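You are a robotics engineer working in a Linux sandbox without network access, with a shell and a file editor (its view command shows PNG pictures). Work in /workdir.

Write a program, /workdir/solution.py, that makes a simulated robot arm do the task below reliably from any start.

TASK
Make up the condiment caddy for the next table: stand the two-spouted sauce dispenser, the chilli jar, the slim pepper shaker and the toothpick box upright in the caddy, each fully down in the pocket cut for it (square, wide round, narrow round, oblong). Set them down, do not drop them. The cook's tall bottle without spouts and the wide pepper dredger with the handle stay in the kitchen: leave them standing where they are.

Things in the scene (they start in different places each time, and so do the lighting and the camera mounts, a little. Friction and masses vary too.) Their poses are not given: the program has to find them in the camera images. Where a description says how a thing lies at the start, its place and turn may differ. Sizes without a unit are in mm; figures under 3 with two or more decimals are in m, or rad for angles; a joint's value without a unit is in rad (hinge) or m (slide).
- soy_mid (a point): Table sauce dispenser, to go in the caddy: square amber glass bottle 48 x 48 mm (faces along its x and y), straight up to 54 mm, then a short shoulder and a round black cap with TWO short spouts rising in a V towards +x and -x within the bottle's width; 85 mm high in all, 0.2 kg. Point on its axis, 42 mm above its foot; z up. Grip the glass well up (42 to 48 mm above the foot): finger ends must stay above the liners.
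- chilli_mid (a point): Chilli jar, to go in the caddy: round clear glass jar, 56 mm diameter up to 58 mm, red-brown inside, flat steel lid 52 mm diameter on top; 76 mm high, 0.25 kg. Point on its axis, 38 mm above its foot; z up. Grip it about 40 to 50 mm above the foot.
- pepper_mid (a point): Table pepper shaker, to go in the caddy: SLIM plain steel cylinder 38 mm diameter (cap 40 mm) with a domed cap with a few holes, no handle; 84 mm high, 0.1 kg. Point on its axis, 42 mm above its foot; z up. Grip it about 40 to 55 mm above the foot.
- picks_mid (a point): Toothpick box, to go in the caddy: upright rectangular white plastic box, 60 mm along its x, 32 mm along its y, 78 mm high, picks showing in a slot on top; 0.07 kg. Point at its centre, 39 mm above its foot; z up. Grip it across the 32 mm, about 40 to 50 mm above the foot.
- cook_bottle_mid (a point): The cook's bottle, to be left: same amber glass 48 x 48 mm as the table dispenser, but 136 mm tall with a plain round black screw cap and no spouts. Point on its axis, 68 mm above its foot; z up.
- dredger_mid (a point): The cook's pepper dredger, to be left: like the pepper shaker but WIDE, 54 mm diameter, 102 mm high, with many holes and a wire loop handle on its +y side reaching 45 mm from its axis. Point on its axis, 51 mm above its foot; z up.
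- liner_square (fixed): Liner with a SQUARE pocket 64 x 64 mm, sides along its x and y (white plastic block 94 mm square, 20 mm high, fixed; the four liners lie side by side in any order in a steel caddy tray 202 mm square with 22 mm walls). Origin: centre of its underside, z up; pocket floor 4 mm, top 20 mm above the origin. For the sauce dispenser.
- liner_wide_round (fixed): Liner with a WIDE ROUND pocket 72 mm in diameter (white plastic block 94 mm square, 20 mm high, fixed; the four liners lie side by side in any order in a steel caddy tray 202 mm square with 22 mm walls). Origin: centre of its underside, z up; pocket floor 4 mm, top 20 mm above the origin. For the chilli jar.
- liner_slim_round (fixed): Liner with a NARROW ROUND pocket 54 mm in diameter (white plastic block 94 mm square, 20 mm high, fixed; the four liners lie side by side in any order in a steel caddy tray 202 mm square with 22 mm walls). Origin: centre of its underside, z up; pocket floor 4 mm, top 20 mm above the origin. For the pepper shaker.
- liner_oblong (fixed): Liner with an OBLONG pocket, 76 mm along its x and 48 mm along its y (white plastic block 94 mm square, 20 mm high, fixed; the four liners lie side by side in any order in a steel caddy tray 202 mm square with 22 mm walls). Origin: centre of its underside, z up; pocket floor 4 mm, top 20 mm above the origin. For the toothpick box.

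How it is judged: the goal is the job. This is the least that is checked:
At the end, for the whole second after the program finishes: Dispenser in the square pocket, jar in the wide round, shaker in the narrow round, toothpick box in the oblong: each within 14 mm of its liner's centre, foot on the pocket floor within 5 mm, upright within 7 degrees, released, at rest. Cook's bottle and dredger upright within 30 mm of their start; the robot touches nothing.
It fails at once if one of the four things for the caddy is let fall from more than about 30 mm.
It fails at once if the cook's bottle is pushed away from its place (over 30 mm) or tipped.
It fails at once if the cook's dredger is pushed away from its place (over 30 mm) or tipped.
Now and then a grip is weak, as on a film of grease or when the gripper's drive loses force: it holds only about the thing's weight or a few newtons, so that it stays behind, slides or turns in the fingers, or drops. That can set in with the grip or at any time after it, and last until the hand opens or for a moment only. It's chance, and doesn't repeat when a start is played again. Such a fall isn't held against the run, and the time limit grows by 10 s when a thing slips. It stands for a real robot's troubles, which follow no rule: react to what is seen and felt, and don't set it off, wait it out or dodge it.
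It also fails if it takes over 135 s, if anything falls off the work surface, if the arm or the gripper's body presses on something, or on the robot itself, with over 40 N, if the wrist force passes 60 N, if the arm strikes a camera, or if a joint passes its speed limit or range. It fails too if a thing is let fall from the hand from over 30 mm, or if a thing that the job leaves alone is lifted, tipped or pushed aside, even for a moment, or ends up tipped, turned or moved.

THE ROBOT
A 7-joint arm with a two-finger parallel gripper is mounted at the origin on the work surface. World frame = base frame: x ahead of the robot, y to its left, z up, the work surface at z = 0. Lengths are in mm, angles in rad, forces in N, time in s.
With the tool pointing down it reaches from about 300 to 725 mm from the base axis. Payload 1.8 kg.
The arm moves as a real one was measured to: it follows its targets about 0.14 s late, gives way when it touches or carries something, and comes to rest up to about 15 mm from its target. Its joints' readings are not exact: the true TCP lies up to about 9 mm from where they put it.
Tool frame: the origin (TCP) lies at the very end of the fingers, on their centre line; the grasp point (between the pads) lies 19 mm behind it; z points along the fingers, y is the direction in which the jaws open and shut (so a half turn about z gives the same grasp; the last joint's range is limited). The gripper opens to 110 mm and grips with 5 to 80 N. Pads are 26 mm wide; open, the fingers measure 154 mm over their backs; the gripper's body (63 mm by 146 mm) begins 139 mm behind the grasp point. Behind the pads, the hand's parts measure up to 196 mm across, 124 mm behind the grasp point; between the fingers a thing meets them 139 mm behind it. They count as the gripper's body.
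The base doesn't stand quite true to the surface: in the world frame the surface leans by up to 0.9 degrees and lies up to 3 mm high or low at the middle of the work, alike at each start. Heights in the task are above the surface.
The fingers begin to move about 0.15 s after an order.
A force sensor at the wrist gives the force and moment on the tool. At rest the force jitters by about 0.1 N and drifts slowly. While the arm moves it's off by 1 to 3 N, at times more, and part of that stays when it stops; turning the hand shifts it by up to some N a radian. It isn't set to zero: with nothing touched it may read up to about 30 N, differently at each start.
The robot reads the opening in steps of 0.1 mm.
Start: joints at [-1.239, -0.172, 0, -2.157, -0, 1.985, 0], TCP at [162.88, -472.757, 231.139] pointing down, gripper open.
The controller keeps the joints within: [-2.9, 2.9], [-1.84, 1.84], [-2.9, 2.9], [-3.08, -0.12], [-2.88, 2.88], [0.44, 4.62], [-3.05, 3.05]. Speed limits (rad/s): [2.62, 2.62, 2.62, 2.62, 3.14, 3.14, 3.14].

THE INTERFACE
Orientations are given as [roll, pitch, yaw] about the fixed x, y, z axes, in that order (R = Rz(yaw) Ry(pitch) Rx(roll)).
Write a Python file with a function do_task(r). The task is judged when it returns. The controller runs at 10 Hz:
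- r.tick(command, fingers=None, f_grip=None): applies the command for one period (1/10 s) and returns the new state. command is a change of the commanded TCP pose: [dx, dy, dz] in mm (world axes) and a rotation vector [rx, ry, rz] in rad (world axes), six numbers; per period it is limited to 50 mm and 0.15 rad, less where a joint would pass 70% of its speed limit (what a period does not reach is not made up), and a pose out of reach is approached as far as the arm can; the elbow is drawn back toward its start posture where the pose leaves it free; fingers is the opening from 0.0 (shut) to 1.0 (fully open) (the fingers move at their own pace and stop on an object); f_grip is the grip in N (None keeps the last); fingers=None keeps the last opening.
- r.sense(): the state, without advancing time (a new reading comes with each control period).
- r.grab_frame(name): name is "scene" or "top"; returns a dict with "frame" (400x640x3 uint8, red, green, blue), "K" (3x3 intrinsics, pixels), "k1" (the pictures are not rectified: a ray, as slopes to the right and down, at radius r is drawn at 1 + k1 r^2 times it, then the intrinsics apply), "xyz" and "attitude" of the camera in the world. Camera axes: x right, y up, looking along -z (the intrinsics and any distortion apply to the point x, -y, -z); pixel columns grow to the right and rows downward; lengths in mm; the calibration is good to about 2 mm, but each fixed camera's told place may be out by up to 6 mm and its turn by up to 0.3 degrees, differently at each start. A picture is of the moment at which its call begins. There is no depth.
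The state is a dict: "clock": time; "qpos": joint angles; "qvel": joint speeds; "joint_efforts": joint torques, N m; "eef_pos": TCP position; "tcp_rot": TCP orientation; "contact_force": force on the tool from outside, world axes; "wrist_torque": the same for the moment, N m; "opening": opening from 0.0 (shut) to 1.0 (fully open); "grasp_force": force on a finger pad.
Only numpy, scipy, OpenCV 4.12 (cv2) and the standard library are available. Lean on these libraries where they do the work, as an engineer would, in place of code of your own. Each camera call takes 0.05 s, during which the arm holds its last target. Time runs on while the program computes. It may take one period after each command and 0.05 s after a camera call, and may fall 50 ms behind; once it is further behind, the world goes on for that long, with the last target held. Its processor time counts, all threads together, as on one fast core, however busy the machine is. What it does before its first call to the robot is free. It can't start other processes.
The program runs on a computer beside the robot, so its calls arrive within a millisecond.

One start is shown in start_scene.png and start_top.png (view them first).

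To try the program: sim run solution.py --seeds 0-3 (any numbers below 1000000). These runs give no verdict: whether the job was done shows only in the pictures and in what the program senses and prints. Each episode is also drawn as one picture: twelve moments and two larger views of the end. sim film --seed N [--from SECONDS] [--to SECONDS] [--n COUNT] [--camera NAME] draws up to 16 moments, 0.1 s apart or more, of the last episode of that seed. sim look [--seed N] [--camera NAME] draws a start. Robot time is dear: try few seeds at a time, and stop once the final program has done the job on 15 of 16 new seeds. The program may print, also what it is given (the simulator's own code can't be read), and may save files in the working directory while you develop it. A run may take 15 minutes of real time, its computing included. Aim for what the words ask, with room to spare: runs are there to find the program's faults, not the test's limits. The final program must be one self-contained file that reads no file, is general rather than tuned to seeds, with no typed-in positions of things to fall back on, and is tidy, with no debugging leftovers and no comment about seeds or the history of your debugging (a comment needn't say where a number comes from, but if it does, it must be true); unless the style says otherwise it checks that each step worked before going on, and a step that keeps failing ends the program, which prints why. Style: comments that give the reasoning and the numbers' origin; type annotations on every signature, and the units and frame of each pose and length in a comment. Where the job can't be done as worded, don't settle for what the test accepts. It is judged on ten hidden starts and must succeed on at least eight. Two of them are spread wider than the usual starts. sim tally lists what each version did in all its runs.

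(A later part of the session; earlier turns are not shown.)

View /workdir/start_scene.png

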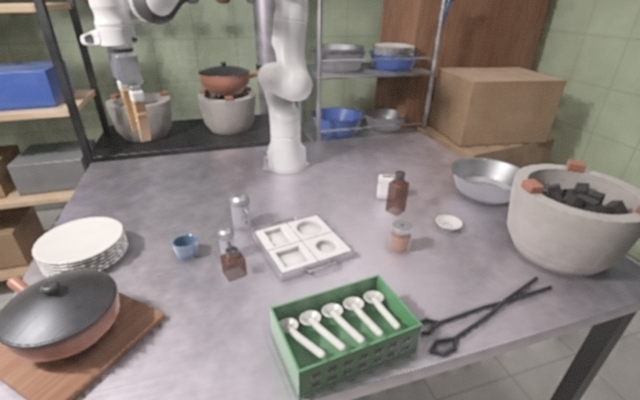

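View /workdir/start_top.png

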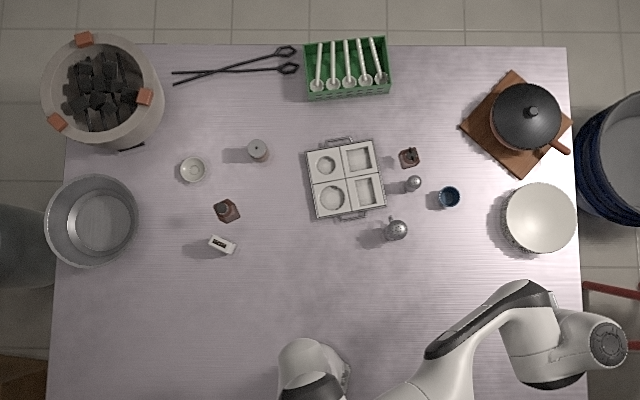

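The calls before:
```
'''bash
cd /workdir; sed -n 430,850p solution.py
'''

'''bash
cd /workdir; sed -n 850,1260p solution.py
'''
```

```text
    def shifts(self, name: str, shape: Shape, xy: Array, offsets: Array) -> Array:
        """Pixel shifts for the camera `name` when `shape` is moved from `xy` by `offsets` (N x 2, mm)."""
        points = self.calibration.on_table(xy + np.vstack([[0, 0], offsets]), 0.6 * shape.size[2])
        pixels = self.calibration.cameras[name].project(points)
        return pixels[1:] - pixels[0]

    def refine(self, shape: Shape, pose: Array, cues: dict[str, Array]) -> tuple[Array, float]:
        """Best pose within about 10 mm of `pose` in the feature pictures `cues`, and its score in the top one.

        Until the fingers have been sighted, the cameras agree too little for the scene view to help.
        """
        views = VIEW_WEIGHTS if self.calibration.sightings else {"top": 1.0}
        for step in (2.0, 1.2, 0.4):
            offsets = square_grid(3 * step, step)
            # A step of turn moves the corners about as far as a step of place.
            turns = 1.5 * step / shape.radius * (np.arange(-2, 3) if shape.period else np.zeros(1))
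            table = np.zeros((len(turns), len(offsets)))
            for (name, weight), (i, angle) in itertools.product(views.items(), enumerate(turns)):
                template = self.template(name, shape, pose + [0, 0, angle, 0]).edges_only()
                table[i] += weight * template.scores(cues[name], self.shifts(name, shape, pose[:2], offsets))
            i, j = np.unravel_index(table.argmax(), table.shape)
            pose = pose + [*offsets[j], turns[i], 0]
        return pose, self.template("top", shape, pose).score(cues["top"])

    def peaks(self, shape: Shape, cues: dict[str, Array], count: int, step: float,
              allowed: Callable[[Array], bool] | None = None) -> list[Array]:
        """The `count` best separate, allowed poses of `shape` in the top one of `cues`, on a grid of `step` mm."""
        soft = blur(cues["top"])
        offsets = square_grid((TILE - step) / 2, step)
        side = round(TILE / step)
        turns = max(1, int(shape.period * shape.radius / (2.2 * step)))
        found = []
        for centre in square_grid(10 * TILE, TILE):
            if not within_reach(centre, TILE / 2):
                continue
            shifts = self.shifts("top", shape, centre, offsets)
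            for yaw in np.arange(turns) * shape.period / turns:
                template = self.template("top", shape, np.r_[centre, yaw, 0], 1 + shape.radius / 25)
                scores = template.scores(soft, shifts)
                tops = scores == ndimage.maximum_filter(scores.reshape(side, side), 7).ravel()
                found += [(scores[i], *(centre + offsets[i]), yaw, 0.0) for i in np.flatnonzero(tops)]
        peaks: list[Array] = []
        for pose in np.array(sorted(found, reverse=True))[:, 1:]:
            if within_reach(pose, 0) and all(apart(pose, p) > 20 for p in peaks) and (not allowed or allowed(pose)):
                peaks.append(pose)
                if len(peaks) == count:
                    break
        return peaks

    def add_landmark(self, shape: Shape, pose: Array, height: float, slack: float) -> None:
        """Tie the cameras together at the point `height` (mm) up a thing found in the top picture."""
        shift, score = best_shift(self.template("scene", shape, pose).edges_only(), self.cues["scene"], slack)
        if score > 0.3:  # less means that it is hidden or lost in glare
            cameras, point = self.calibration.cameras, self.calibration.on_table(pose[:2], height)
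            self.calibration.landmarks.append(
                (height, cameras["top"].project(point), cameras["scene"].project(point) + shift))

    def add_sighting(self, name: str, state: dict[str, Any], picture: Array) -> bool:
        """Find the tips of the shut fingers in a picture by the camera `name`; False if they do not show."""
        camera, tcp, cues = self.calibration.cameras[name], state["eef_pos"], features(picture)
        pixel = camera.project(tcp)
        hull = outline(camera.project(Rotation.from_euler("xyz", state["tcp_rot"]).apply(FINGER_TIPS) + tcp))
        # Only the last 35 mm count: further up, the outline is that of other parts of the hand.
        span = 35 * camera.K[0, 0] / np.linalg.norm(camera.xyz - tcp)
        edge, weights = trace(hull, 0.7)
        near = np.hypot(*(edge - pixel).T) < span
        # The fingers are orange: warm just inside the outline and not just outside.
        spots = pixel + square_grid(0.7 * span, 1.0)
        depth = depth_inside(hull, spots)
        inside, outside = spots[np.abs(depth - 1.5) < 1], spots[np.abs(depth + 2) < 1]
        tips = Template.of([(edge[near], weights[near] / near.sum()), tint(inside, WARM, 0.6), tint(outside, WARM, -0.6)])
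        # What was there before the hand came must not attract the search.
        rough, _ = best_shift(tips, cues - 0.6 * self.cues[name], 9.0)
        fine, score = best_shift(Template(tips.pixels + rough, tips.weights).edges_only(), cues, 0.5)
        if score > 0.4:
            self.calibration.sightings.append((name, tcp, jacobian(state["qpos"], tcp), pixel + rough + fine))
        return score > 0.4

    def find_caddy(self) -> Array:
        """Pose of the caddy."""
        pose, score = max((self.refine(CADDY, peak, self.cues) for peak in self.peaks(CADDY, self.cues, 6, 5.0)),
                          key=lambda found: found[1])
        if score < 0.85:  # it scores about 1.2, and up to 0.8 when matched one liner out of step
            raise Failure("the caddy is not to be seen")
        return pose

    def find_pockets(self, caddy: Array) -> dict[str, Array]:
        """For each item, its pose when it stands in its pocket."""
        spots = caddy[:2] + (QUARTERS @ turn(caddy[2]).T)[:, :2]
        fits = {}
        for (name, rim), (i, spot) in itertools.product(POCKETS.items(), enumerate(spots)):
            trials = [np.r_[spot, caddy[2] + yaw, 0] for yaw in (0, np.pi / 2)]
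            scores = [best_shift(self.template("top", Shape(rims=[rim]), trial), self.cues["top"], 0.0)[1]
                      for trial in trials]
            fits[name, i] = max(scores), trials[np.argmax(scores)] + [0, 0, 0, POCKET_FLOOR]
        order = max(itertools.permutations(range(4)),
                    key=lambda order: sum(fits[key][0] for key in zip(POCKETS, order)))
        return {name: fits[name, i][1] for name, i in zip(POCKETS, order)}

    def rate(self, shape: Shape, pose: Array, cues: dict[str, Array]) -> Find:
        """Refine `pose` and score it in both feature pictures."""
        pose, score = self.refine(shape, pose, cues)
        # Colour all round it means that the match is on a basket or a board, not on the table.
        around = self.calibration.on_table(pose[:2], shape.size[2] / 2) + ring(2 * shape.radius + 36, 0)
        clutter = sample(self.coloured, self.calibration.cameras["top"].project(around)).mean()
        side_score = best_shift(self.template("scene", shape, pose), cues["scene"], 1.5)[1]
        return Find(shape, pose, score + VIEW_WEIGHTS["scene"] * side_score - 1.5 * max(clutter - 0.2, 0))

    def find_things(self, caddy: Array) -> dict[str, Find]:
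        """All the things that stand round the caddy.

        The bold ones go first, so that the faint ones are not looked for in their places.
        """
        things: dict[str, Find] = {}

        def allowed(name: str, pose: Array) -> bool:
            return (distance_to(CADDY, caddy, pose[None])[0] > 10
                    and all(apart(pose, other.pose) > 52 for other in things.values())
                    and (name not in POCKETS or within_reach(pose, -45)))  # the hand must get at these

        def options(name: str, count: int) -> list[Find]:
            peaks = self.peaks(SHAPES[name], self.cues, count, 4.0, functools.partial(allowed, name))
            finds = [self.rate(SHAPES[name], peak, self.cues) for peak in peaks]
            return [find for find in finds if allowed(name, find.pose)]

        for names, count, least in GROUPS:
            things.update(assign({name: options(name, count) for name in names}, least))
        return things

    def has_slid(self, shape: Shape, foot: Array, yaw: float, fingers: Array) -> bool:
        """Whether the scene camera sees a held thing hang well below `foot` (mm, world).

        `yaw` (rad) is the thing's, and `fingers` holds world points (mm) for each of the two fingers.
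        """
        camera = self.calibration.cameras["scene"]
        cues = features(self.photograph("scene", 1)) - 0.6 * self.cues["scene"]
        hulls = [outline(camera.project(points)) for points in fingers]
        scores = []
        for drop in range(0, 57, 7):
            whole = make_template(camera, shape, turn(yaw), foot - [0, 0, drop], 1.0).edges_only()
            shows = np.max([depth_inside(hull, whole.pixels) for hull in hulls], 0) < -1
            if shows.sum() < 8:
                return False
            part = Template(whole.pixels[shows], whole.weights[shows] * len(shows) / shows.sum())
            scores.append(best_shift(part, cues, 1.0)[1])
        return max(scores[2:]) > max(0.3, max(scores[:2]) + 0.1)

    def clutter_map(self, known: list[Find]) -> Array:
        """For each pixel of the top picture, the distance (pixels) to the edge of a large unknown thing."""
        soft = blur(self.cues["top"])
        edges = cv2.resize(np.hypot(soft[..., EDGE_COS], soft[..., EDGE_SIN]), None,
                           fx=1 / ZOOM, fy=1 / ZOOM, interpolation=cv2.INTER_AREA)
        mask = (edges > 0.36).astype(np.uint8)
        for find in known:
            hull = np.round(outline(self.template("top", find.shape, find.pose).pixels)).astype(np.int32)
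            cv2.fillConvexPoly(mask, hull, 0)
            cv2.polylines(mask, [hull], True, 0, thickness=int(6 + find.shape.radius / 7))  # and its shadow
        # Pots, bowls and boards are large both ways; an item's shadow or a streak in the steel is not.
        _, labels, boxes, _ = cv2.connectedComponentsWithStats(mask)
        sides = np.sort(boxes[:, [cv2.CC_STAT_WIDTH, cv2.CC_STAT_HEIGHT]])
        large = (sides[:, 0] > 20) & (sides[:, 1] > 42)
        return cv2.distanceTransform(1 - mask * large[labels], cv2.DIST_L2, 3)


def assign(options: dict[str, list[Find]], least: float) -> dict[str, Find]:
    """The choice of at most one find for each name, no two in one place, that scores most above `least`.

    A shape also fits the wrong things a little (the jar fits the dredger), so the choice is made
    for all together: finds are grouped by place, and names are matched to places.
    """
    places: list[Array] = []
    best: dict[tuple[int, int], Find] = {}
    finds = [(row, find) for row, found in enumerate(options.values()) for find in found]
    for row, find in sorted(finds, key=lambda entry: -entry[1].score):
        column = next((i for i, place in enumerate(places) if apart(place, find.pose) < 46), len(places))
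        if column == len(places):
            places.append(find.pose)
        best.setdefault((row, column), find)
    gain = np.zeros((len(options), len(places)))
    for key, find in best.items():
        gain[key] = max(find.score - least, 0)
    names = list(options)
    return {names[row]: best[row, column]
            for row, column in zip(*optimize.linear_sum_assignment(gain, maximize=True)) if gain[row, column] > 0}


def blur(cues: Array) -> Array:
    """A feature picture softened so that a search on a coarse grid does not step over a match."""
    return cv2.GaussianBlur(cues, (0, 0), 0.6 * ZOOM)


def best_shift(template: Template, cues: Array, slack: float) -> tuple[Array, float]:
    """Shift (pixels) within about `slack` at which `template` matches best, and the score there."""
    shifts = square_grid(slack, 0.5)
    shifts = shifts[template.scores(cues, shifts).argmax()] + square_grid(0.4, 0.1)
    scores = template.scores(cues, shifts)
    return shifts[scores.argmax()], float(scores.max())


def sample(picture: Array, pixels: Array) -> Array:
    """Values of a one-channel picture at `pixels` (N x 2)."""
    return ndimage.map_coordinates(picture, pixels.T[::-1], order=1, mode="nearest")


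def apart(a: Array, b: Array) -> float:
    """Level distance (mm) between two poses or points."""
    return float(np.hypot(a[0] - b[0], a[1] - b[1]))


def within_reach(point: Array, slack: float) -> bool:
    """Whether a point (mm, world) lies in front of the arm and in its range, give or take `slack`."""
    return (point[0] > AHEAD - slack and abs(point[1]) < ASIDE + slack
            and REACH[0] - slack < np.hypot(*point[:2]) < REACH[1] + slack)


def distance_to(shape: Shape, pose: Array, points: Array) -> Array:
    """Level distance (mm) of world points from the outline of `shape` at `pose`; negative inside."""
    local = (points[:, :2] - pose[:2]) @ turn(pose[2])[:2, :2]
    if not shape.period:
        return np.hypot(*local.T) - shape.radius
    beyond = np.abs(local) - np.array(shape.size[:2]) / 2
    return np.hypot(*np.maximum(beyond, 0).T) + np.minimum(beyond.max(1), 0)


# --------------------------------------------------------------------------------------- arm

TICK = 0.1  # s
FULL_OPENING = 110.0  # mm
GRIP = 30.0  # N; some ten times the heaviest item's weight
SPEED = 380.0  # top speed of the empty hand, mm/s
TURN_SPEED = 1.25  # rad/s; the controller allows 1.5
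SAFE_HEIGHT = 175.0  # TCP above the table, mm; clears the 136 mm bottle even when the arm sags
# Going down between things, the sideways error matters; pushing the height as well overshoots.
DESCENT_GAIN = np.array([0.55, 0.55, 0.08, 0.3, 0.3, 0.3])


def pointing_down(yaw: float) -> Rotation:
    """Tool orientation with the fingers down and its x axis at `yaw` (rad, world)."""
    return Rotation.from_euler("xyz", [np.pi, 0, yaw])


class Arm:
    """Moves the true TCP: the readings are corrected, and the arm's give is worked off."""

    # Share of each of the last commands (newest first) that the arm has yet to carry out,
    # from its step response as fitted to a logged run.
    PENDING = np.array([1.0, 0.65, 0.22, -0.04, -0.12, -0.06])

    def __init__(self, robot: Any, calibration: Calibration) -> None:
        self.robot, self.calibration = robot, calibration
        self.state = robot.sense()
        self.goal, self.goal_turn = self.tcp, self.orientation  # mm, world
        self.commands = np.zeros((len(self.PENDING), 6))  # mm and rad, world
        self.jaws = FULL_OPENING  # ordered opening, mm
        self.idle_force = self.state["contact_force"]  # the sensor is not zeroed; N, world

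    @property
    def tcp(self) -> Array:
        """Best estimate of the true TCP, mm, world."""
        told = self.state["eef_pos"]
        return told + jacobian(self.state["qpos"], told) @ self.calibration.joint_errors

    @property
    def orientation(self) -> Rotation:
        """Orientation of the tool in the world."""
        return Rotation.from_euler("xyz", self.state["tcp_rot"])

    @property
    def opening(self) -> float:
        """Distance between the pads, mm."""
        return self.state["opening"] * FULL_OPENING

    def step(self, goal: Array, goal_turn: Rotation, gain: float | Array = 0.0) -> None:
        """Advance one period towards this pose (mm, world), making up `gain` of the error that will remain."""
        error = np.r_[self.goal - self.tcp, (self.goal_turn * self.orientation.inv()).as_rotvec()]
        command = np.r_[goal - self.goal, (goal_turn * self.goal_turn.inv()).as_rotvec()]
        command += gain * (error - self.PENDING @ self.commands)
        self.state = self.robot.tick(command, self.jaws / FULL_OPENING, GRIP)
        self.commands = np.vstack([command, self.commands[:-1]])
        self.goal, self.goal_turn = goal, goal_turn

    def hold(self, periods: int) -> Array:
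        """Keep the command for some periods; returns the mean wrist force (N, world)."""
        forces = []
        for _ in range(periods):
            self.step(self.goal, self.goal_turn)
            forces.append(self.state["contact_force"])
        return np.mean(forces, 0)

    def come_to_rest(self) -> None:
        """Wait, for at most 1.5 s, until the TCP moves less than 0.7 mm in a period."""
        for _ in range(15):
            before = self.state["eef_pos"]
            self.hold(1)
            if np.linalg.norm(self.state["eef_pos"] - before) < 0.7:
                return

    def move(self, goal: Array, goal_turn: Rotation | None = None, speed: float = SPEED,
             watch: Callable[[], None] | None = None, gain: float | Array = 0.15) -> None:
        """Go straight to a pose (mm, world), starting and stopping gently; `watch` may raise to stop it."""
        start, start_turn = self.goal, self.goal_turn
        swing = np.zeros(3) if goal_turn is None else (goal_turn * start_turn.inv()).as_rotvec()
        length, angle = np.linalg.norm(goal - start), np.linalg.norm(swing)
        cruise = max(length / speed, angle / TURN_SPEED)
        ramp = min(0.7, max(np.sqrt(length / 300), np.sqrt(angle / 2), TICK))  # s
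        periods = int(np.ceil((max(cruise, ramp) + ramp) / TICK))
        middle = (np.arange(periods) + 0.5) * TICK
        pace = np.minimum(1, np.minimum(middle, middle[::-1]) / ramp)
        for share in np.cumsum(pace) / pace.sum():
            self.step(start + share * (goal - start), Rotation.from_rotvec(share * swing) * start_turn, gain)
            if watch:
                watch()

    def settle(self, across: float, upright: float, watch: Callable[[], None] | None = None) -> None:
        """Work off the error until it is within `across` sideways and `upright` in height (mm)."""
        error = self.goal - self.tcp
        for _ in range(20):
            self.step(self.goal, self.goal_turn, 0.55)
            if watch:
                watch()
            before, error = error, self.goal - self.tcp
            if all(np.hypot(*e[:2]) < across and abs(e[2]) < upright for e in (error, 2 * error - before)):
                return
        if np.hypot(*error[:2]) > across + 3 or abs(error[2]) > upright + 4:
            raise Setback("the arm does not get to its place")

    def set_jaws(self, opening: float) -> None:
        """Move the fingers to `opening` (mm) over three periods, so that they do not strike."""
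        for self.jaws in np.linspace(self.opening, opening, 4)[1:]:
            self.hold(1)

    def lower_until_touch(self, bottom: float, watch: Callable[[], None] | None = None) -> bool:
        """Lower the TCP at 30 mm/s, at most to the height `bottom` (mm, world); True if it met resistance."""
        forces, touched = [self.state["contact_force"][2]], False
        for _ in range(int((self.goal[2] - bottom) / 3) + 10):
            before = self.tcp[2]
            self.step(np.r_[self.goal[:2], max(self.goal[2] - 3, bottom)], self.goal_turn, DESCENT_GAIN)
            if watch:
                watch()
            # Motion alone can show as 3 N, so a small force counts only if the tool has stopped too.
            push = self.state["contact_force"][2] - np.median(forces[:6])
            forces.append(self.state["contact_force"][2])
            touched = push > 8 or (push > 3.2 and before - self.tcp[2] < 0.8)
            if touched or self.tcp[2] < bottom + 1:
                break
        # Making the present height the goal takes the pressure off whatever is touched.
        self.step(np.r_[self.goal[:2], self.tcp[2]], self.goal_turn)
        return touched


# ------------------------------------------------------------------------------------ planning

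GRASP_HEIGHT = 45.0  # of the grasp point above an item's foot, within the advice for all four, mm
PAD_BACK = 19.0  # from the TCP back to the grasp point, mm
TIP_HEIGHT = GRASP_HEIGHT - PAD_BACK  # of the TCP above the foot, mm
WIDE_GAP = 13.0  # between an item and each open finger where there is room, mm


def clearance(points: Array, others: list[Find]) -> float:
    """Least distance (mm) between points (x, y, height above the table) and the things `others`."""
    def distances(other: Find) -> Array:
        above = points[:, 2] - other.pose[3]
        level = distance_to(other.shape, other.pose, points) + 10 * (above > other.shape.shoulder)
        return np.maximum(level, above - other.shape.size[2])

    return float(min((distances(other).min() for other in others), default=np.inf))


def half_turns_off(angle: float) -> float:
    """`angle` (rad) less whole half turns, which leave a grasp the same."""
    return (angle + np.pi / 2) % np.pi - np.pi / 2


def bearing(point: Array) -> float:
    """Direction (rad) of a world point from the base axis."""
    return float(np.arctan2(point[1], point[0]))


def wrist_angles(now: Rotation, yaws: list[float], places: list[Array]) -> tuple[float, ...]:
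    """Tool yaws (rad, world) for a pick and a place, give or take half turns, that need least turning.

    With the tool down, the last joint stands at about the place's bearing less the yaw; it is kept
    well inside its range. Turning with an item in the hand counts double.
    """
    present = bearing(now.apply([1.0, 0, 0]))
    choices = [[y for y in yaw + np.pi * np.arange(-4, 5) if abs(bearing(place) - y) < 2.3]
               for yaw, place in zip(yaws, places)]
    return min(itertools.product(*choices), key=lambda pair: abs(pair[0] - present) + 2 * abs(pair[1] - pair[0]))


@dataclass
class Grasp:
    """A way to have the hand round a standing item."""
    yaw: float  # of the tool's x axis, rad, world
    width: float  # of the item between the pads, mm
    gap: float  # between the item and each open finger, mm
    risk: float  # near 0 with plenty of room round the fingers, 1 with none


class Layout:
    """Where everything is, and the choices that follow from it."""

    def __init__(self, calibration: Calibration, caddy: Array, pockets: dict[str, Array],
                 things: dict[str, Find], clutter: Array) -> None:
        self.calibration, self.caddy, self.pockets = calibration, caddy, pockets
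        self.things, self.clutter = things, clutter
        # In the pictures, the oblong pocket always points at the two sides that have the handles.
        self.tray = [Find(CADDY, caddy), Find(HANDLES, np.r_[caddy[:2], pockets["picks"][2], 0])]

    def on_caddy(self, pose: Array) -> bool:
        """Whether a pose lies over the caddy."""
        return distance_to(CADDY, self.caddy, pose[None])[0] < 0

    def resting_height(self, name: str, shape: Shape, pose: Array) -> float:
        """Height above the table (mm) of whatever the item `name` would rest on at `pose`."""
        for owner, pocket in self.pockets.items():
            fits = owner == name or shape.radius < np.abs(POCKETS[owner][:, :2]).max(0).min()
            if fits and not shape.lying and apart(pose, pocket) < 14:
                return POCKET_FLOOR
        return LINER_TOP if self.on_caddy(pose) else 0.0
```

```text

    def is_home(self, name: str) -> bool:
        """Whether the item `name` stands in its pocket."""
        find = self.things[name]
        return not find.shape.lying and apart(find.pose, self.pockets[name]) < 12

    def others(self, name: str, moved: frozenset[str] = frozenset()) -> list[Find]:
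        """Every thing but `name`, once those in `moved` have gone to their pockets."""
        return [Find(SHAPES[other], self.pockets[other]) if other in moved else find
                for other, find in self.things.items() if other != name]

    def unknown_room(self, points: Array) -> float:
        """Least distance (mm) from points (x, y, height) to the edges of clutter that has no model."""
        pixels = self.calibration.cameras["top"].project(points)
        return 2.8 * float(sample(self.clutter, pixels).min())  # a pixel covers about 2.8 mm

    def grasps(self, name: str, pose: Array, others: list[Find]) -> list[Grasp]:
        """The ways to have the hand round the item `name` standing at `pose`."""
        shape, foot = SHAPES[name], np.r_[pose[:2], pose[3]]
        blocked = clearance(ring(min(shape.size[:2]) - 8, 5) + foot, others) < 0
        grasps = []
        for i, yaw in enumerate(pose[2] + np.linspace(0, np.pi, 2 if shape.period else 12, endpoint=False)):
            width = shape.size[(i + 1) % 2]
            points = pointing_down(yaw).apply(hand_points(width)) + foot + [0, 0, TIP_HEIGHT]
            room = clearance(points, others + ([] if self.on_caddy(pose) else self.tray))
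            unknown = self.unknown_room(points[points[:, 2] < 120])  # may be only a shadow, so it counts less
            # The room is shared between the inside and the outside of the fingers.
            gap = float(np.clip(min(room, max(unknown, 16)) / 2, 5, WIDE_GAP))
            grasps.append(Grasp(yaw, width, gap, np.exp(-room / 6) + 0.2 * np.exp(-unknown / 6) + 100 * blocked))
        return grasps

    def next_move(self) -> tuple[str, Grasp, Grasp]:
        """The item to move now, with its two grasps, from the order that has least risk in all."""
        @functools.cache
        def best(moved: frozenset[str], name: str) -> tuple[float, Grasp, Grasp]:
            others, narrow = self.others(name, moved), min(SHAPES[name].size[:2])
            pairs = itertools.product(self.grasps(name, self.things[name].pose, others),
                                      self.grasps(name, self.pockets[name], others))
            # Turning costs a little. The box is gripped the long way only if there is hardly room otherwise.
            return min(((take.risk + put.risk + 0.001 * abs(half_turns_off(take.yaw - put.yaw))
                         + 0.15 * (take.width > narrow), take, put)
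                        for take, put in pairs if take.width == put.width), key=lambda choice: choice[0])

        orders = itertools.permutations(name for name in POCKETS if not self.is_home(name))
        name = min(orders, key=lambda order: sum(best(frozenset(order[:i]), n)[0] for i, n in enumerate(order)))[0]
        return name, *best(frozenset(), name)[1:]

    def carry_height(self, name: str, width: float, yaws: tuple[float, ...]) -> float:
        """Lowest height (mm) of the item's foot at which it and the hand pass everything by 20 mm."""
        shape, start, end = SHAPES[name], self.things[name].pose, self.pockets[name]
        load = np.vstack([hand_points(width)] + [ring(2 * shape.radius, TIP_HEIGHT - z)[::2] for z in (0, 40)])
        swept = np.vstack([pointing_down(yaws[0] + share * (yaws[1] - yaws[0])).apply(load)
                           + [*(start + share * (end - start))[:2], TIP_HEIGHT]
                           for share in np.linspace(0, 1, int(apart(start, end) / 12) + 6)])
        # At least high enough for the fingers to come off an item that stays behind, and so to notice.
        height = start[3] + max(shape.size[2] - TIP_HEIGHT + 4, 56)
        while height < SAFE_HEIGHT and clearance(swept + [0, 0, height], self.others(name)) < 20:
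            height += 5
        return height

    def room_at(self, name: str, xy: Array, hand: Array) -> float:
        """Free room (mm) for the item `name` standing on the table at `xy` with the hand's points about it."""
        points = np.vstack([hand, ring(2 * SHAPES[name].radius, 0)[::2]]) + [*xy, 0]
        low = points[points[:, 2] < 120]
        return min(clearance(points, self.others(name) + self.tray), self.unknown_room(low) + 10)


# ----------------------------------------------------------------------------------- the job

MAX_SETBACKS = 5
EMPTY = 12.0  # an opening (mm) too small for any part by which an item can hang
PICK_LEAN = 0.45  # rad from upright at which a lying item is gripped; it is stood up at the complement


class Job:
    """The task itself: survey, move the items, look again, and mend what went wrong."""

    def __init__(self, robot: Any) -> None:
        self.eyes = Eyes(robot)
        self.calibration = self.eyes.calibration
        self.arm = Arm(robot, self.calibration)
        self.layout = self.survey()
        self.at_first = dict(self.layout.things)
        self.in_hand: str | None = None
        self.held = 0.0  # opening when the present grip was made, mm

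    # Looking.

    def survey(self) -> Layout:
        """Find everything and calibrate, in turns, since each needs the other."""
        eyes, calibration = self.eyes, self.calibration
        eyes.look()
        caddy = eyes.find_caddy()
        eyes.add_landmark(CADDY, caddy, LINER_TOP, 9.0)
        calibration.solve()
        things = eyes.find_things(caddy)
        for name in (*POCKETS, "cook_bottle"):
            if name not in things:
                raise Failure(f"cannot find {name}")
            eyes.add_landmark(SHAPES[name], things[name].pose, 0.6 * SHAPES[name].size[2], 2.5)
        things["caddy"] = Find(CADDY, caddy)
        # The poses change with the calibration; the places in the top picture do not.
        pixels = [calibration.cameras["top"].project(calibration.on_table(find.pose[:2], find.shape.size[2] / 2))
                  for find in things.values()]
        self.show_fingers()
        calibration.solve()
        for find, pixel in zip(things.values(), pixels):
            find.pose[:2] = calibration.from_top(pixel, find.shape.size[2] / 2)[:2]
            find.pose = eyes.refine(find.shape, find.pose, eyes.cues)[0]
        clutter = eyes.clutter_map(list(things.values()))
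        caddy = things.pop("caddy").pose
        return Layout(calibration, caddy, eyes.find_pockets(caddy), things, clutter)

    def show_fingers(self) -> None:
        """Show the shut fingers to both cameras at places spread over the working range."""
        arm, seen = self.arm, {"top": 0, "scene": 0}
        arm.jaws = 0.0
        # Leaning sideways brings the tips out from under the arm for the top camera.
        for swing, lean in ((-0.45, 0.8), (0.0, 0.8), (0.35, -0.8)):
            arm.move(turn(swing) @ [540.0, 0, SAFE_HEIGHT + 15], Rotation.from_euler("xz", [lean, swing]) * pointing_down(0))
            arm.hold(2)
            arm.come_to_rest()
            shots = [(name, arm.robot.sense(), self.eyes.photograph(name, 2)) for name in seen]
            for name, state, picture in shots:
                seen[name] += self.eyes.add_sighting(name, state, picture)
        if not all(seen.values()):
            raise Failure("the cameras cannot see the fingers")

    def review(self, doubtful: str | None) -> None:
        """Swing the arm out of the view and check every item; the `doubtful` one is searched for in any case."""
        arm = self.arm
        if arm.goal[2] < SAFE_HEIGHT - 10:
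            arm.move(np.r_[arm.goal[:2], SAFE_HEIGHT], speed=250, gain=DESCENT_GAIN)
        swing = np.copysign(1.3, arm.goal[1])
        arm.move(turn(swing) @ [430.0, 0, 260.0], pointing_down(swing - np.clip(arm.state["qpos"][6], -1.5, 1.5)))
        arm.hold(1)
        self.eyes.look()
        things = self.layout.things
        checked = {name: self.match(name, SHAPES[name], things[name].pose) for name in POCKETS}
        # In a pocket, the angular items keep over 80 % of their first score, the faint round ones over 50 %.
        lost = [name for name, find in checked.items() if name == doubtful or apart(find.pose, things[name].pose) > 10
                or find.score < (0.7 if find.shape.period else 0.4) * self.at_first[name].score]
        for name in POCKETS:
            things.pop(name)
        things.update({name: find for name, find in checked.items() if name not in lost})
        for name in lost:
            things[name] = self.search(name, checked[name])

    def match(self, name: str, shape: Shape, pose: Array) -> Find:
        """Match the item `name`, standing or lying, near `pose` in the latest pictures."""
        pose = np.r_[pose[:3], self.layout.resting_height(name, shape, pose)]
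        # Away from its first place, only what is new in the pictures can be the item.
        at_first_place = apart(pose, self.at_first[name].pose) < 25
        return self.eyes.rate(shape, pose, self.eyes.cues if at_first_place else self.eyes.news)

    def search(self, name: str, expected: Find) -> Find:
        """Look everywhere for an item that may have been dropped; `expected` is the match where it should be."""
        def free(pose: Array) -> bool:
            return all(distance_to(other.shape, other.pose, pose[None])[0] > 12 for other in self.layout.things.values())

        # Which end of a lying item is the top shows only on a close look, so both are tried.
        finds = [self.match(name, shape, peak + [0, 0, flip, 0])
                 for shape in (SHAPES[name], *toppled(SHAPES[name]))
                 for peak in self.eyes.peaks(shape, self.eyes.news, 4, 5.0, free)
                 for flip in ((0, np.pi) if shape.lying else (0,))]
        best = max([expected] + [find for find in finds if free(find.pose)], key=lambda find: find.score)
        if best.score < 0.35:  # a place where nothing has changed scores up to about 0.3
            raise Failure(f"{name} is nowhere to be seen")
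        return best

    # Gripping.

    def check_not_gone(self) -> None:
        """Raise if the fingers have shut on nothing."""
        if self.arm.opening < EMPTY:
            raise Setback(f"{self.in_hand} is gone from the fingers")

    def check_hold(self) -> None:
        """Raise if the opening shows that the item has slid to a narrower part or is gone."""
        if abs(self.arm.opening - self.held) > 3:
            raise Setback(f"{self.in_hand} slipped in the fingers")

    def check_grip(self) -> None:
        """Like `check_hold`, and also raise if the fingers have lost their force."""
        self.check_hold()
        if self.arm.state["grasp_force"] < GRIP / 2:
            raise Setback(f"the grip on {self.in_hand} went weak")

    def close_in(self, name: str, tcp: Array, width: float) -> None:
        """Go down to `tcp` (mm, world) round the item `name`, which is `width` mm wide, and grip it."""
        arm = self.arm
        free = arm.state["contact_force"]

        def unhindered() -> None:
            if np.linalg.norm(arm.state["contact_force"] - free) > 9:
                raise Setback(f"the fingers met something on the way down to {name}")

        arm.move(tcp, speed=80, watch=unhindered, gain=DESCENT_GAIN)
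        arm.settle(2, 2.5, unhindered)
        arm.set_jaws(width - 6)
        arm.jaws, self.in_hand = 0.0, name
        arm.hold(3)
        self.held = arm.opening
        if not -8 < self.held - width < 4:  # the pads give by 2 to 3 mm
            raise Setback(f"the fingers closed to {self.held:.0f} mm on {name}")

    def release(self, opening: float) -> None:
        """Open the fingers to `opening` (mm) and check that they have let go."""
        self.arm.set_jaws(opening)
        self.in_hand = None
        for _ in range(10):
            self.arm.hold(1)
            if self.arm.opening > opening - 3:
                return
        raise Failure("the fingers do not open")

    def set_down(self, name: str, foot: Array, tips: float, opening: float) -> None:
        """Lower an item that may have slid onto `foot` (mm, world) and open to `opening` (mm).

        `tips` is how high (mm) the TCP was above the item's foot when it was gripped.
        """
        clear = foot + [0, 0, SHAPES[name].size[2] + 10]  # it cannot hang down by more than its height
        if self.arm.goal[2] > clear[2]:
            self.arm.move(clear, speed=120, gain=DESCENT_GAIN)
        self.arm.lower_until_touch(foot[2] + tips - 4)
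        self.release(opening)

    def lift(self, name: str, grasp: Grasp, height: float) -> float:
        """Grip the item below and raise its foot to `height` (mm); returns the TCP's height above the foot.

        While the item is still over its place, a poor grip is mended by putting it down and gripping anew.
        """
        arm, pose = self.arm, self.layout.things[name].pose
        foot = self.calibration.on_table(pose[:2], pose[3])
        ask_camera = True
        for _ in range(3):
            self.close_in(name, foot + [0, 0, TIP_HEIGHT], grasp.width)
            tips = arm.tcp[2] - foot[2]
            try:
                self.check_grip()
                arm.move(foot + [0, 0, height - pose[3] + tips], speed=200, watch=self.check_grip)
                arm.come_to_rest()
                points = hand_points(self.held)
                fingers = np.array([arm.orientation.apply(points[side * points[:, 1] > 0]) for side in (1, -1)])
                if ask_camera and self.eyes.has_slid(SHAPES[name], arm.tcp - [0, 0, tips], pose[2], fingers + arm.tcp):
                    ask_camera = False  # if the background misled it, it would do so again
                    raise Setback(f"{name} seems to have slid down in the fingers")
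                return tips
            except Setback as setback:
                arm.come_to_rest()
                if arm.opening < EMPTY:
                    raise
                print(f"Gripping again: {setback}")
                self.set_down(name, foot, tips, grasp.width + 2 * grasp.gap)
        raise Setback(f"no firm grip on {name}")

    # Moving things.

    def transfer(self, name: str, take: Grasp, put: Grasp) -> None:
        """Move a standing item into its pocket."""
        arm, layout, point = self.arm, self.layout, self.calibration.on_table
        start, end = layout.things[name].pose, layout.pockets[name]
        yaws = wrist_angles(arm.goal_turn, [take.yaw, put.yaw], [start, end])
        height = layout.carry_height(name, take.width, yaws)

        arm.jaws = take.width + 2 * take.gap
        arm.move(point(start[:2], SAFE_HEIGHT), pointing_down(yaws[0]))
        arm.settle(15, 15)
        arm.move(point(start[:2], start[3] + SHAPES[name].size[2] + 16), gain=DESCENT_GAIN)
        arm.settle(take.gap / 2, 10)
        tips = self.lift(name, take, height)

        arm.move(point(end[:2], height + tips), pointing_down(yaws[1]), 280, self.check_hold)
        arm.settle(10, 15, self.check_hold)
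        # From here on, it is best put down where it is going, however it is held.
        arm.move(point(end[:2], LINER_TOP + 16 + tips), speed=150, watch=self.check_not_gone, gain=DESCENT_GAIN)
        arm.settle(2.5, 6, self.check_not_gone)
        layout.things[name] = Find(SHAPES[name], end)
        seated = self.seat(point(end[:2], POCKET_FLOOR + tips))
        self.release(put.width + 2 * put.gap)
        arm.move(np.r_[arm.goal[:2], SAFE_HEIGHT], speed=250, gain=DESCENT_GAIN)
        if not seated:
            raise Setback(f"{name} was not felt to reach the floor of its pocket")

    def seat(self, seated: Array) -> bool:
        """Lower the held item into its pocket; True if it got down to the TCP position `seated` (mm, world).

        A stop about 16 mm short is either the pocket's rim or an item that has slid down in the
        fingers. Trying a little to each side finds the pocket in the first case; in the second,
        the item is already on the floor when the tries come back to the middle.
        """
        arm = self.arm
        for i, offset in enumerate(((0, 0), (6, 0), (0, 6), (-6, 0), (0, -6), (0, 0))):
            if i:
                arm.move(arm.goal + [0, 0, 7])
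                arm.move(np.r_[seated[:2] + offset, arm.goal[2]], gain=DESCENT_GAIN)
                arm.settle(3, 4)
            arm.lower_until_touch(seated[2] - 7, self.check_not_gone)
            short = arm.tcp[2] - seated[2]
            if not 10 < short < 22:
                break
        return short <= 10 and abs(arm.opening - self.held) < 3

    def put_down_nearby(self) -> None:
        """After a setback, stand whatever is still in the hand on the nearest free piece of table."""
        arm, layout, name = self.arm, self.layout, self.in_hand
        arm.come_to_rest()
        if name is None or arm.opening < EMPTY:
            self.in_hand = None
            return
        here, origin = arm.tcp, layout.things[name].pose
        width = max(self.held, arm.opening)
        hand = arm.orientation.apply(hand_points(width + 16)) + [0, 0, TIP_HEIGHT]
        spots = sorted(here[:2] + square_grid(150, 25), key=lambda xy: apart(xy, here))
        spot = next((xy for xy in spots if apart(xy, origin) < 10
                     or (within_reach(xy, -100) and layout.room_at(name, xy, hand) > 12)), origin[:2])
        base = layout.resting_height(name, SHAPES[name], spot)
        if apart(spot, here) > 5:  # it may hang lower than it should, so go higher to move it
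            arm.move(np.r_[here[:2], here[2] + 45], speed=120)
            arm.move(np.r_[spot, arm.goal[2]], speed=150)
            arm.settle(8, 15)
        self.set_down(name, self.calibration.on_table(spot, base), TIP_HEIGHT - 8, width + 16)
        layout.things[name] = Find(SHAPES[name], np.r_[spot, origin[2], base])

    def stand_up(self, name: str) -> None:
        """Pick up a lying item with the hand leaning towards its top, turn it upright and stand it on the table."""
        arm, layout, point = self.arm, self.layout, self.calibration.on_table
        find = layout.things[name]
        (length, width, thick), axes = find.shape.size, turn(find.pose[2])
        middle = point(find.pose[:2], find.pose[3] + thick / 2)
        foot = middle - length / 2 * axes[:, 0]
        level = pointing_down(bearing(middle) + half_turns_off(find.pose[2] - bearing(middle)))
        leaning = Rotation.from_rotvec(PICK_LEAN * axes[:, 1]) * level
        # The fingers reach as far past the item's axis as leaves their lower corners 6 mm above the table.
        past = min(PAD_BACK, (thick / 2 - 6 - PAD_WIDTH / 2 * np.sin(PICK_LEAN)) / np.cos(PICK_LEAN))
        tcp = foot + GRASP_HEIGHT * axes[:, 0] + leaning.apply([0, 0, past])
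        room = clearance(leaning.apply(hand_points(width)) + tcp, layout.others(name))
        if room < 3:
            raise Failure(f"{name} lies too close to other things to be picked up")

        arm.jaws = width + 2 * np.clip(room / 2, 4, WIDE_GAP)
        arm.move(np.r_[tcp[:2], SAFE_HEIGHT], level)
        arm.move(arm.goal, leaning)
        arm.settle(15, 15)
        arm.move(tcp + [0, 0, thick + 10], gain=DESCENT_GAIN)
        arm.settle(4, 10)
        self.close_in(name, tcp, width)
        self.check_grip()
        foot_in_hand = leaning.inv().apply(foot - arm.tcp)  # mm, tool frame
        arm.move(np.r_[tcp[:2], SAFE_HEIGHT + 30], speed=200, watch=self.check_hold)

        # It is stood up with the hand leaning sideways, which keeps the wrist off its limits and its
        # singularity, wherever the item, the hand and the wrist behind it have most room.
        upright = Rotation.from_rotvec(-np.pi / 2 * axes[:, 1]) * leaning
        wrist = np.vstack([ring(200, -back)[::2] for back in range(160, 420, 50)]) * [0.6, 1, 1]  # tool frame
        hand = np.vstack([hand_points(width + 2 * WIDE_GAP), wrist]) - foot_in_hand
        options = []
        for reach, swing, side in itertools.product((380, 430, 490, 560), np.linspace(-0.6, 0.6, 7), (-1, 1)):
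            spin = Rotation.from_euler("z", swing + side * np.pi / 2 - find.pose[2])
            spot = turn(swing)[:2, 0] * reach
            merit = min(layout.room_at(name, spot, (spin * upright).apply(hand)), 45) - apart(spot, tcp) / 40
            options.append((merit, spot, spin))
        _, spot, spin = max(options, key=lambda option: option[0])
        tcp = point(spot) - (spin * upright).apply(foot_in_hand)
        # By way of the hand pointing down along the bearing, so that the last joint turns the short way.
        arm.move(np.r_[(arm.goal[:2] + tcp[:2]) / 2, arm.goal[2]], pointing_down((bearing(tcp) + bearing(foot)) / 2),
                 watch=self.check_hold)
        arm.move(np.r_[tcp[:2], arm.goal[2]], spin * upright, watch=self.check_hold)
        arm.settle(15, 15)
        arm.move(tcp + [0, 0, 22], speed=200, gain=DESCENT_GAIN)
        arm.settle(4, 6)
        arm.lower_until_touch(tcp[2] - 12)
        self.release(width + 2 * WIDE_GAP)
        layout.things[name] = Find(SHAPES[name], np.r_[spot, bearing(spin.apply(axes[:, 0])) + np.pi / 2 * (
            width > thick), 0])
        arm.move(np.r_[arm.goal[:2], SAFE_HEIGHT + 30], speed=250, gain=DESCENT_GAIN)
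        arm.move(arm.goal, pointing_down(bearing(spot)))

    def run(self) -> None:
        """Work until a fresh look finds all four items in their pockets."""
        layout = self.layout
        for _ in range(MAX_SETBACKS + 1):
            name = next((name for name in POCKETS if layout.things[name].shape.lying), None)
            try:
                if name:
                    self.stand_up(name)
                else:
                    while not all(map(layout.is_home, POCKETS)):
                        name, take, put = layout.next_move()
                        self.transfer(name, take, put)
                name = None
            except Setback as setback:
                print(f"Looking again: {setback}")
                self.put_down_nearby()
            self.review(name)
            if all(map(layout.is_home, POCKETS)):
                print("All four items stand in their pockets.")
                return
        raise Failure("still not in place after repeated tries: " + ", ".join(itertools.filterfalse(layout.is_home, POCKETS)))


def do_task(r: Any) -> None:
    """Make up the caddy with the robot `r`."""
    try:
        Job(r).run()
    except (Failure, Setback) as reason:
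        print(f"Giving up: {reason}")
```

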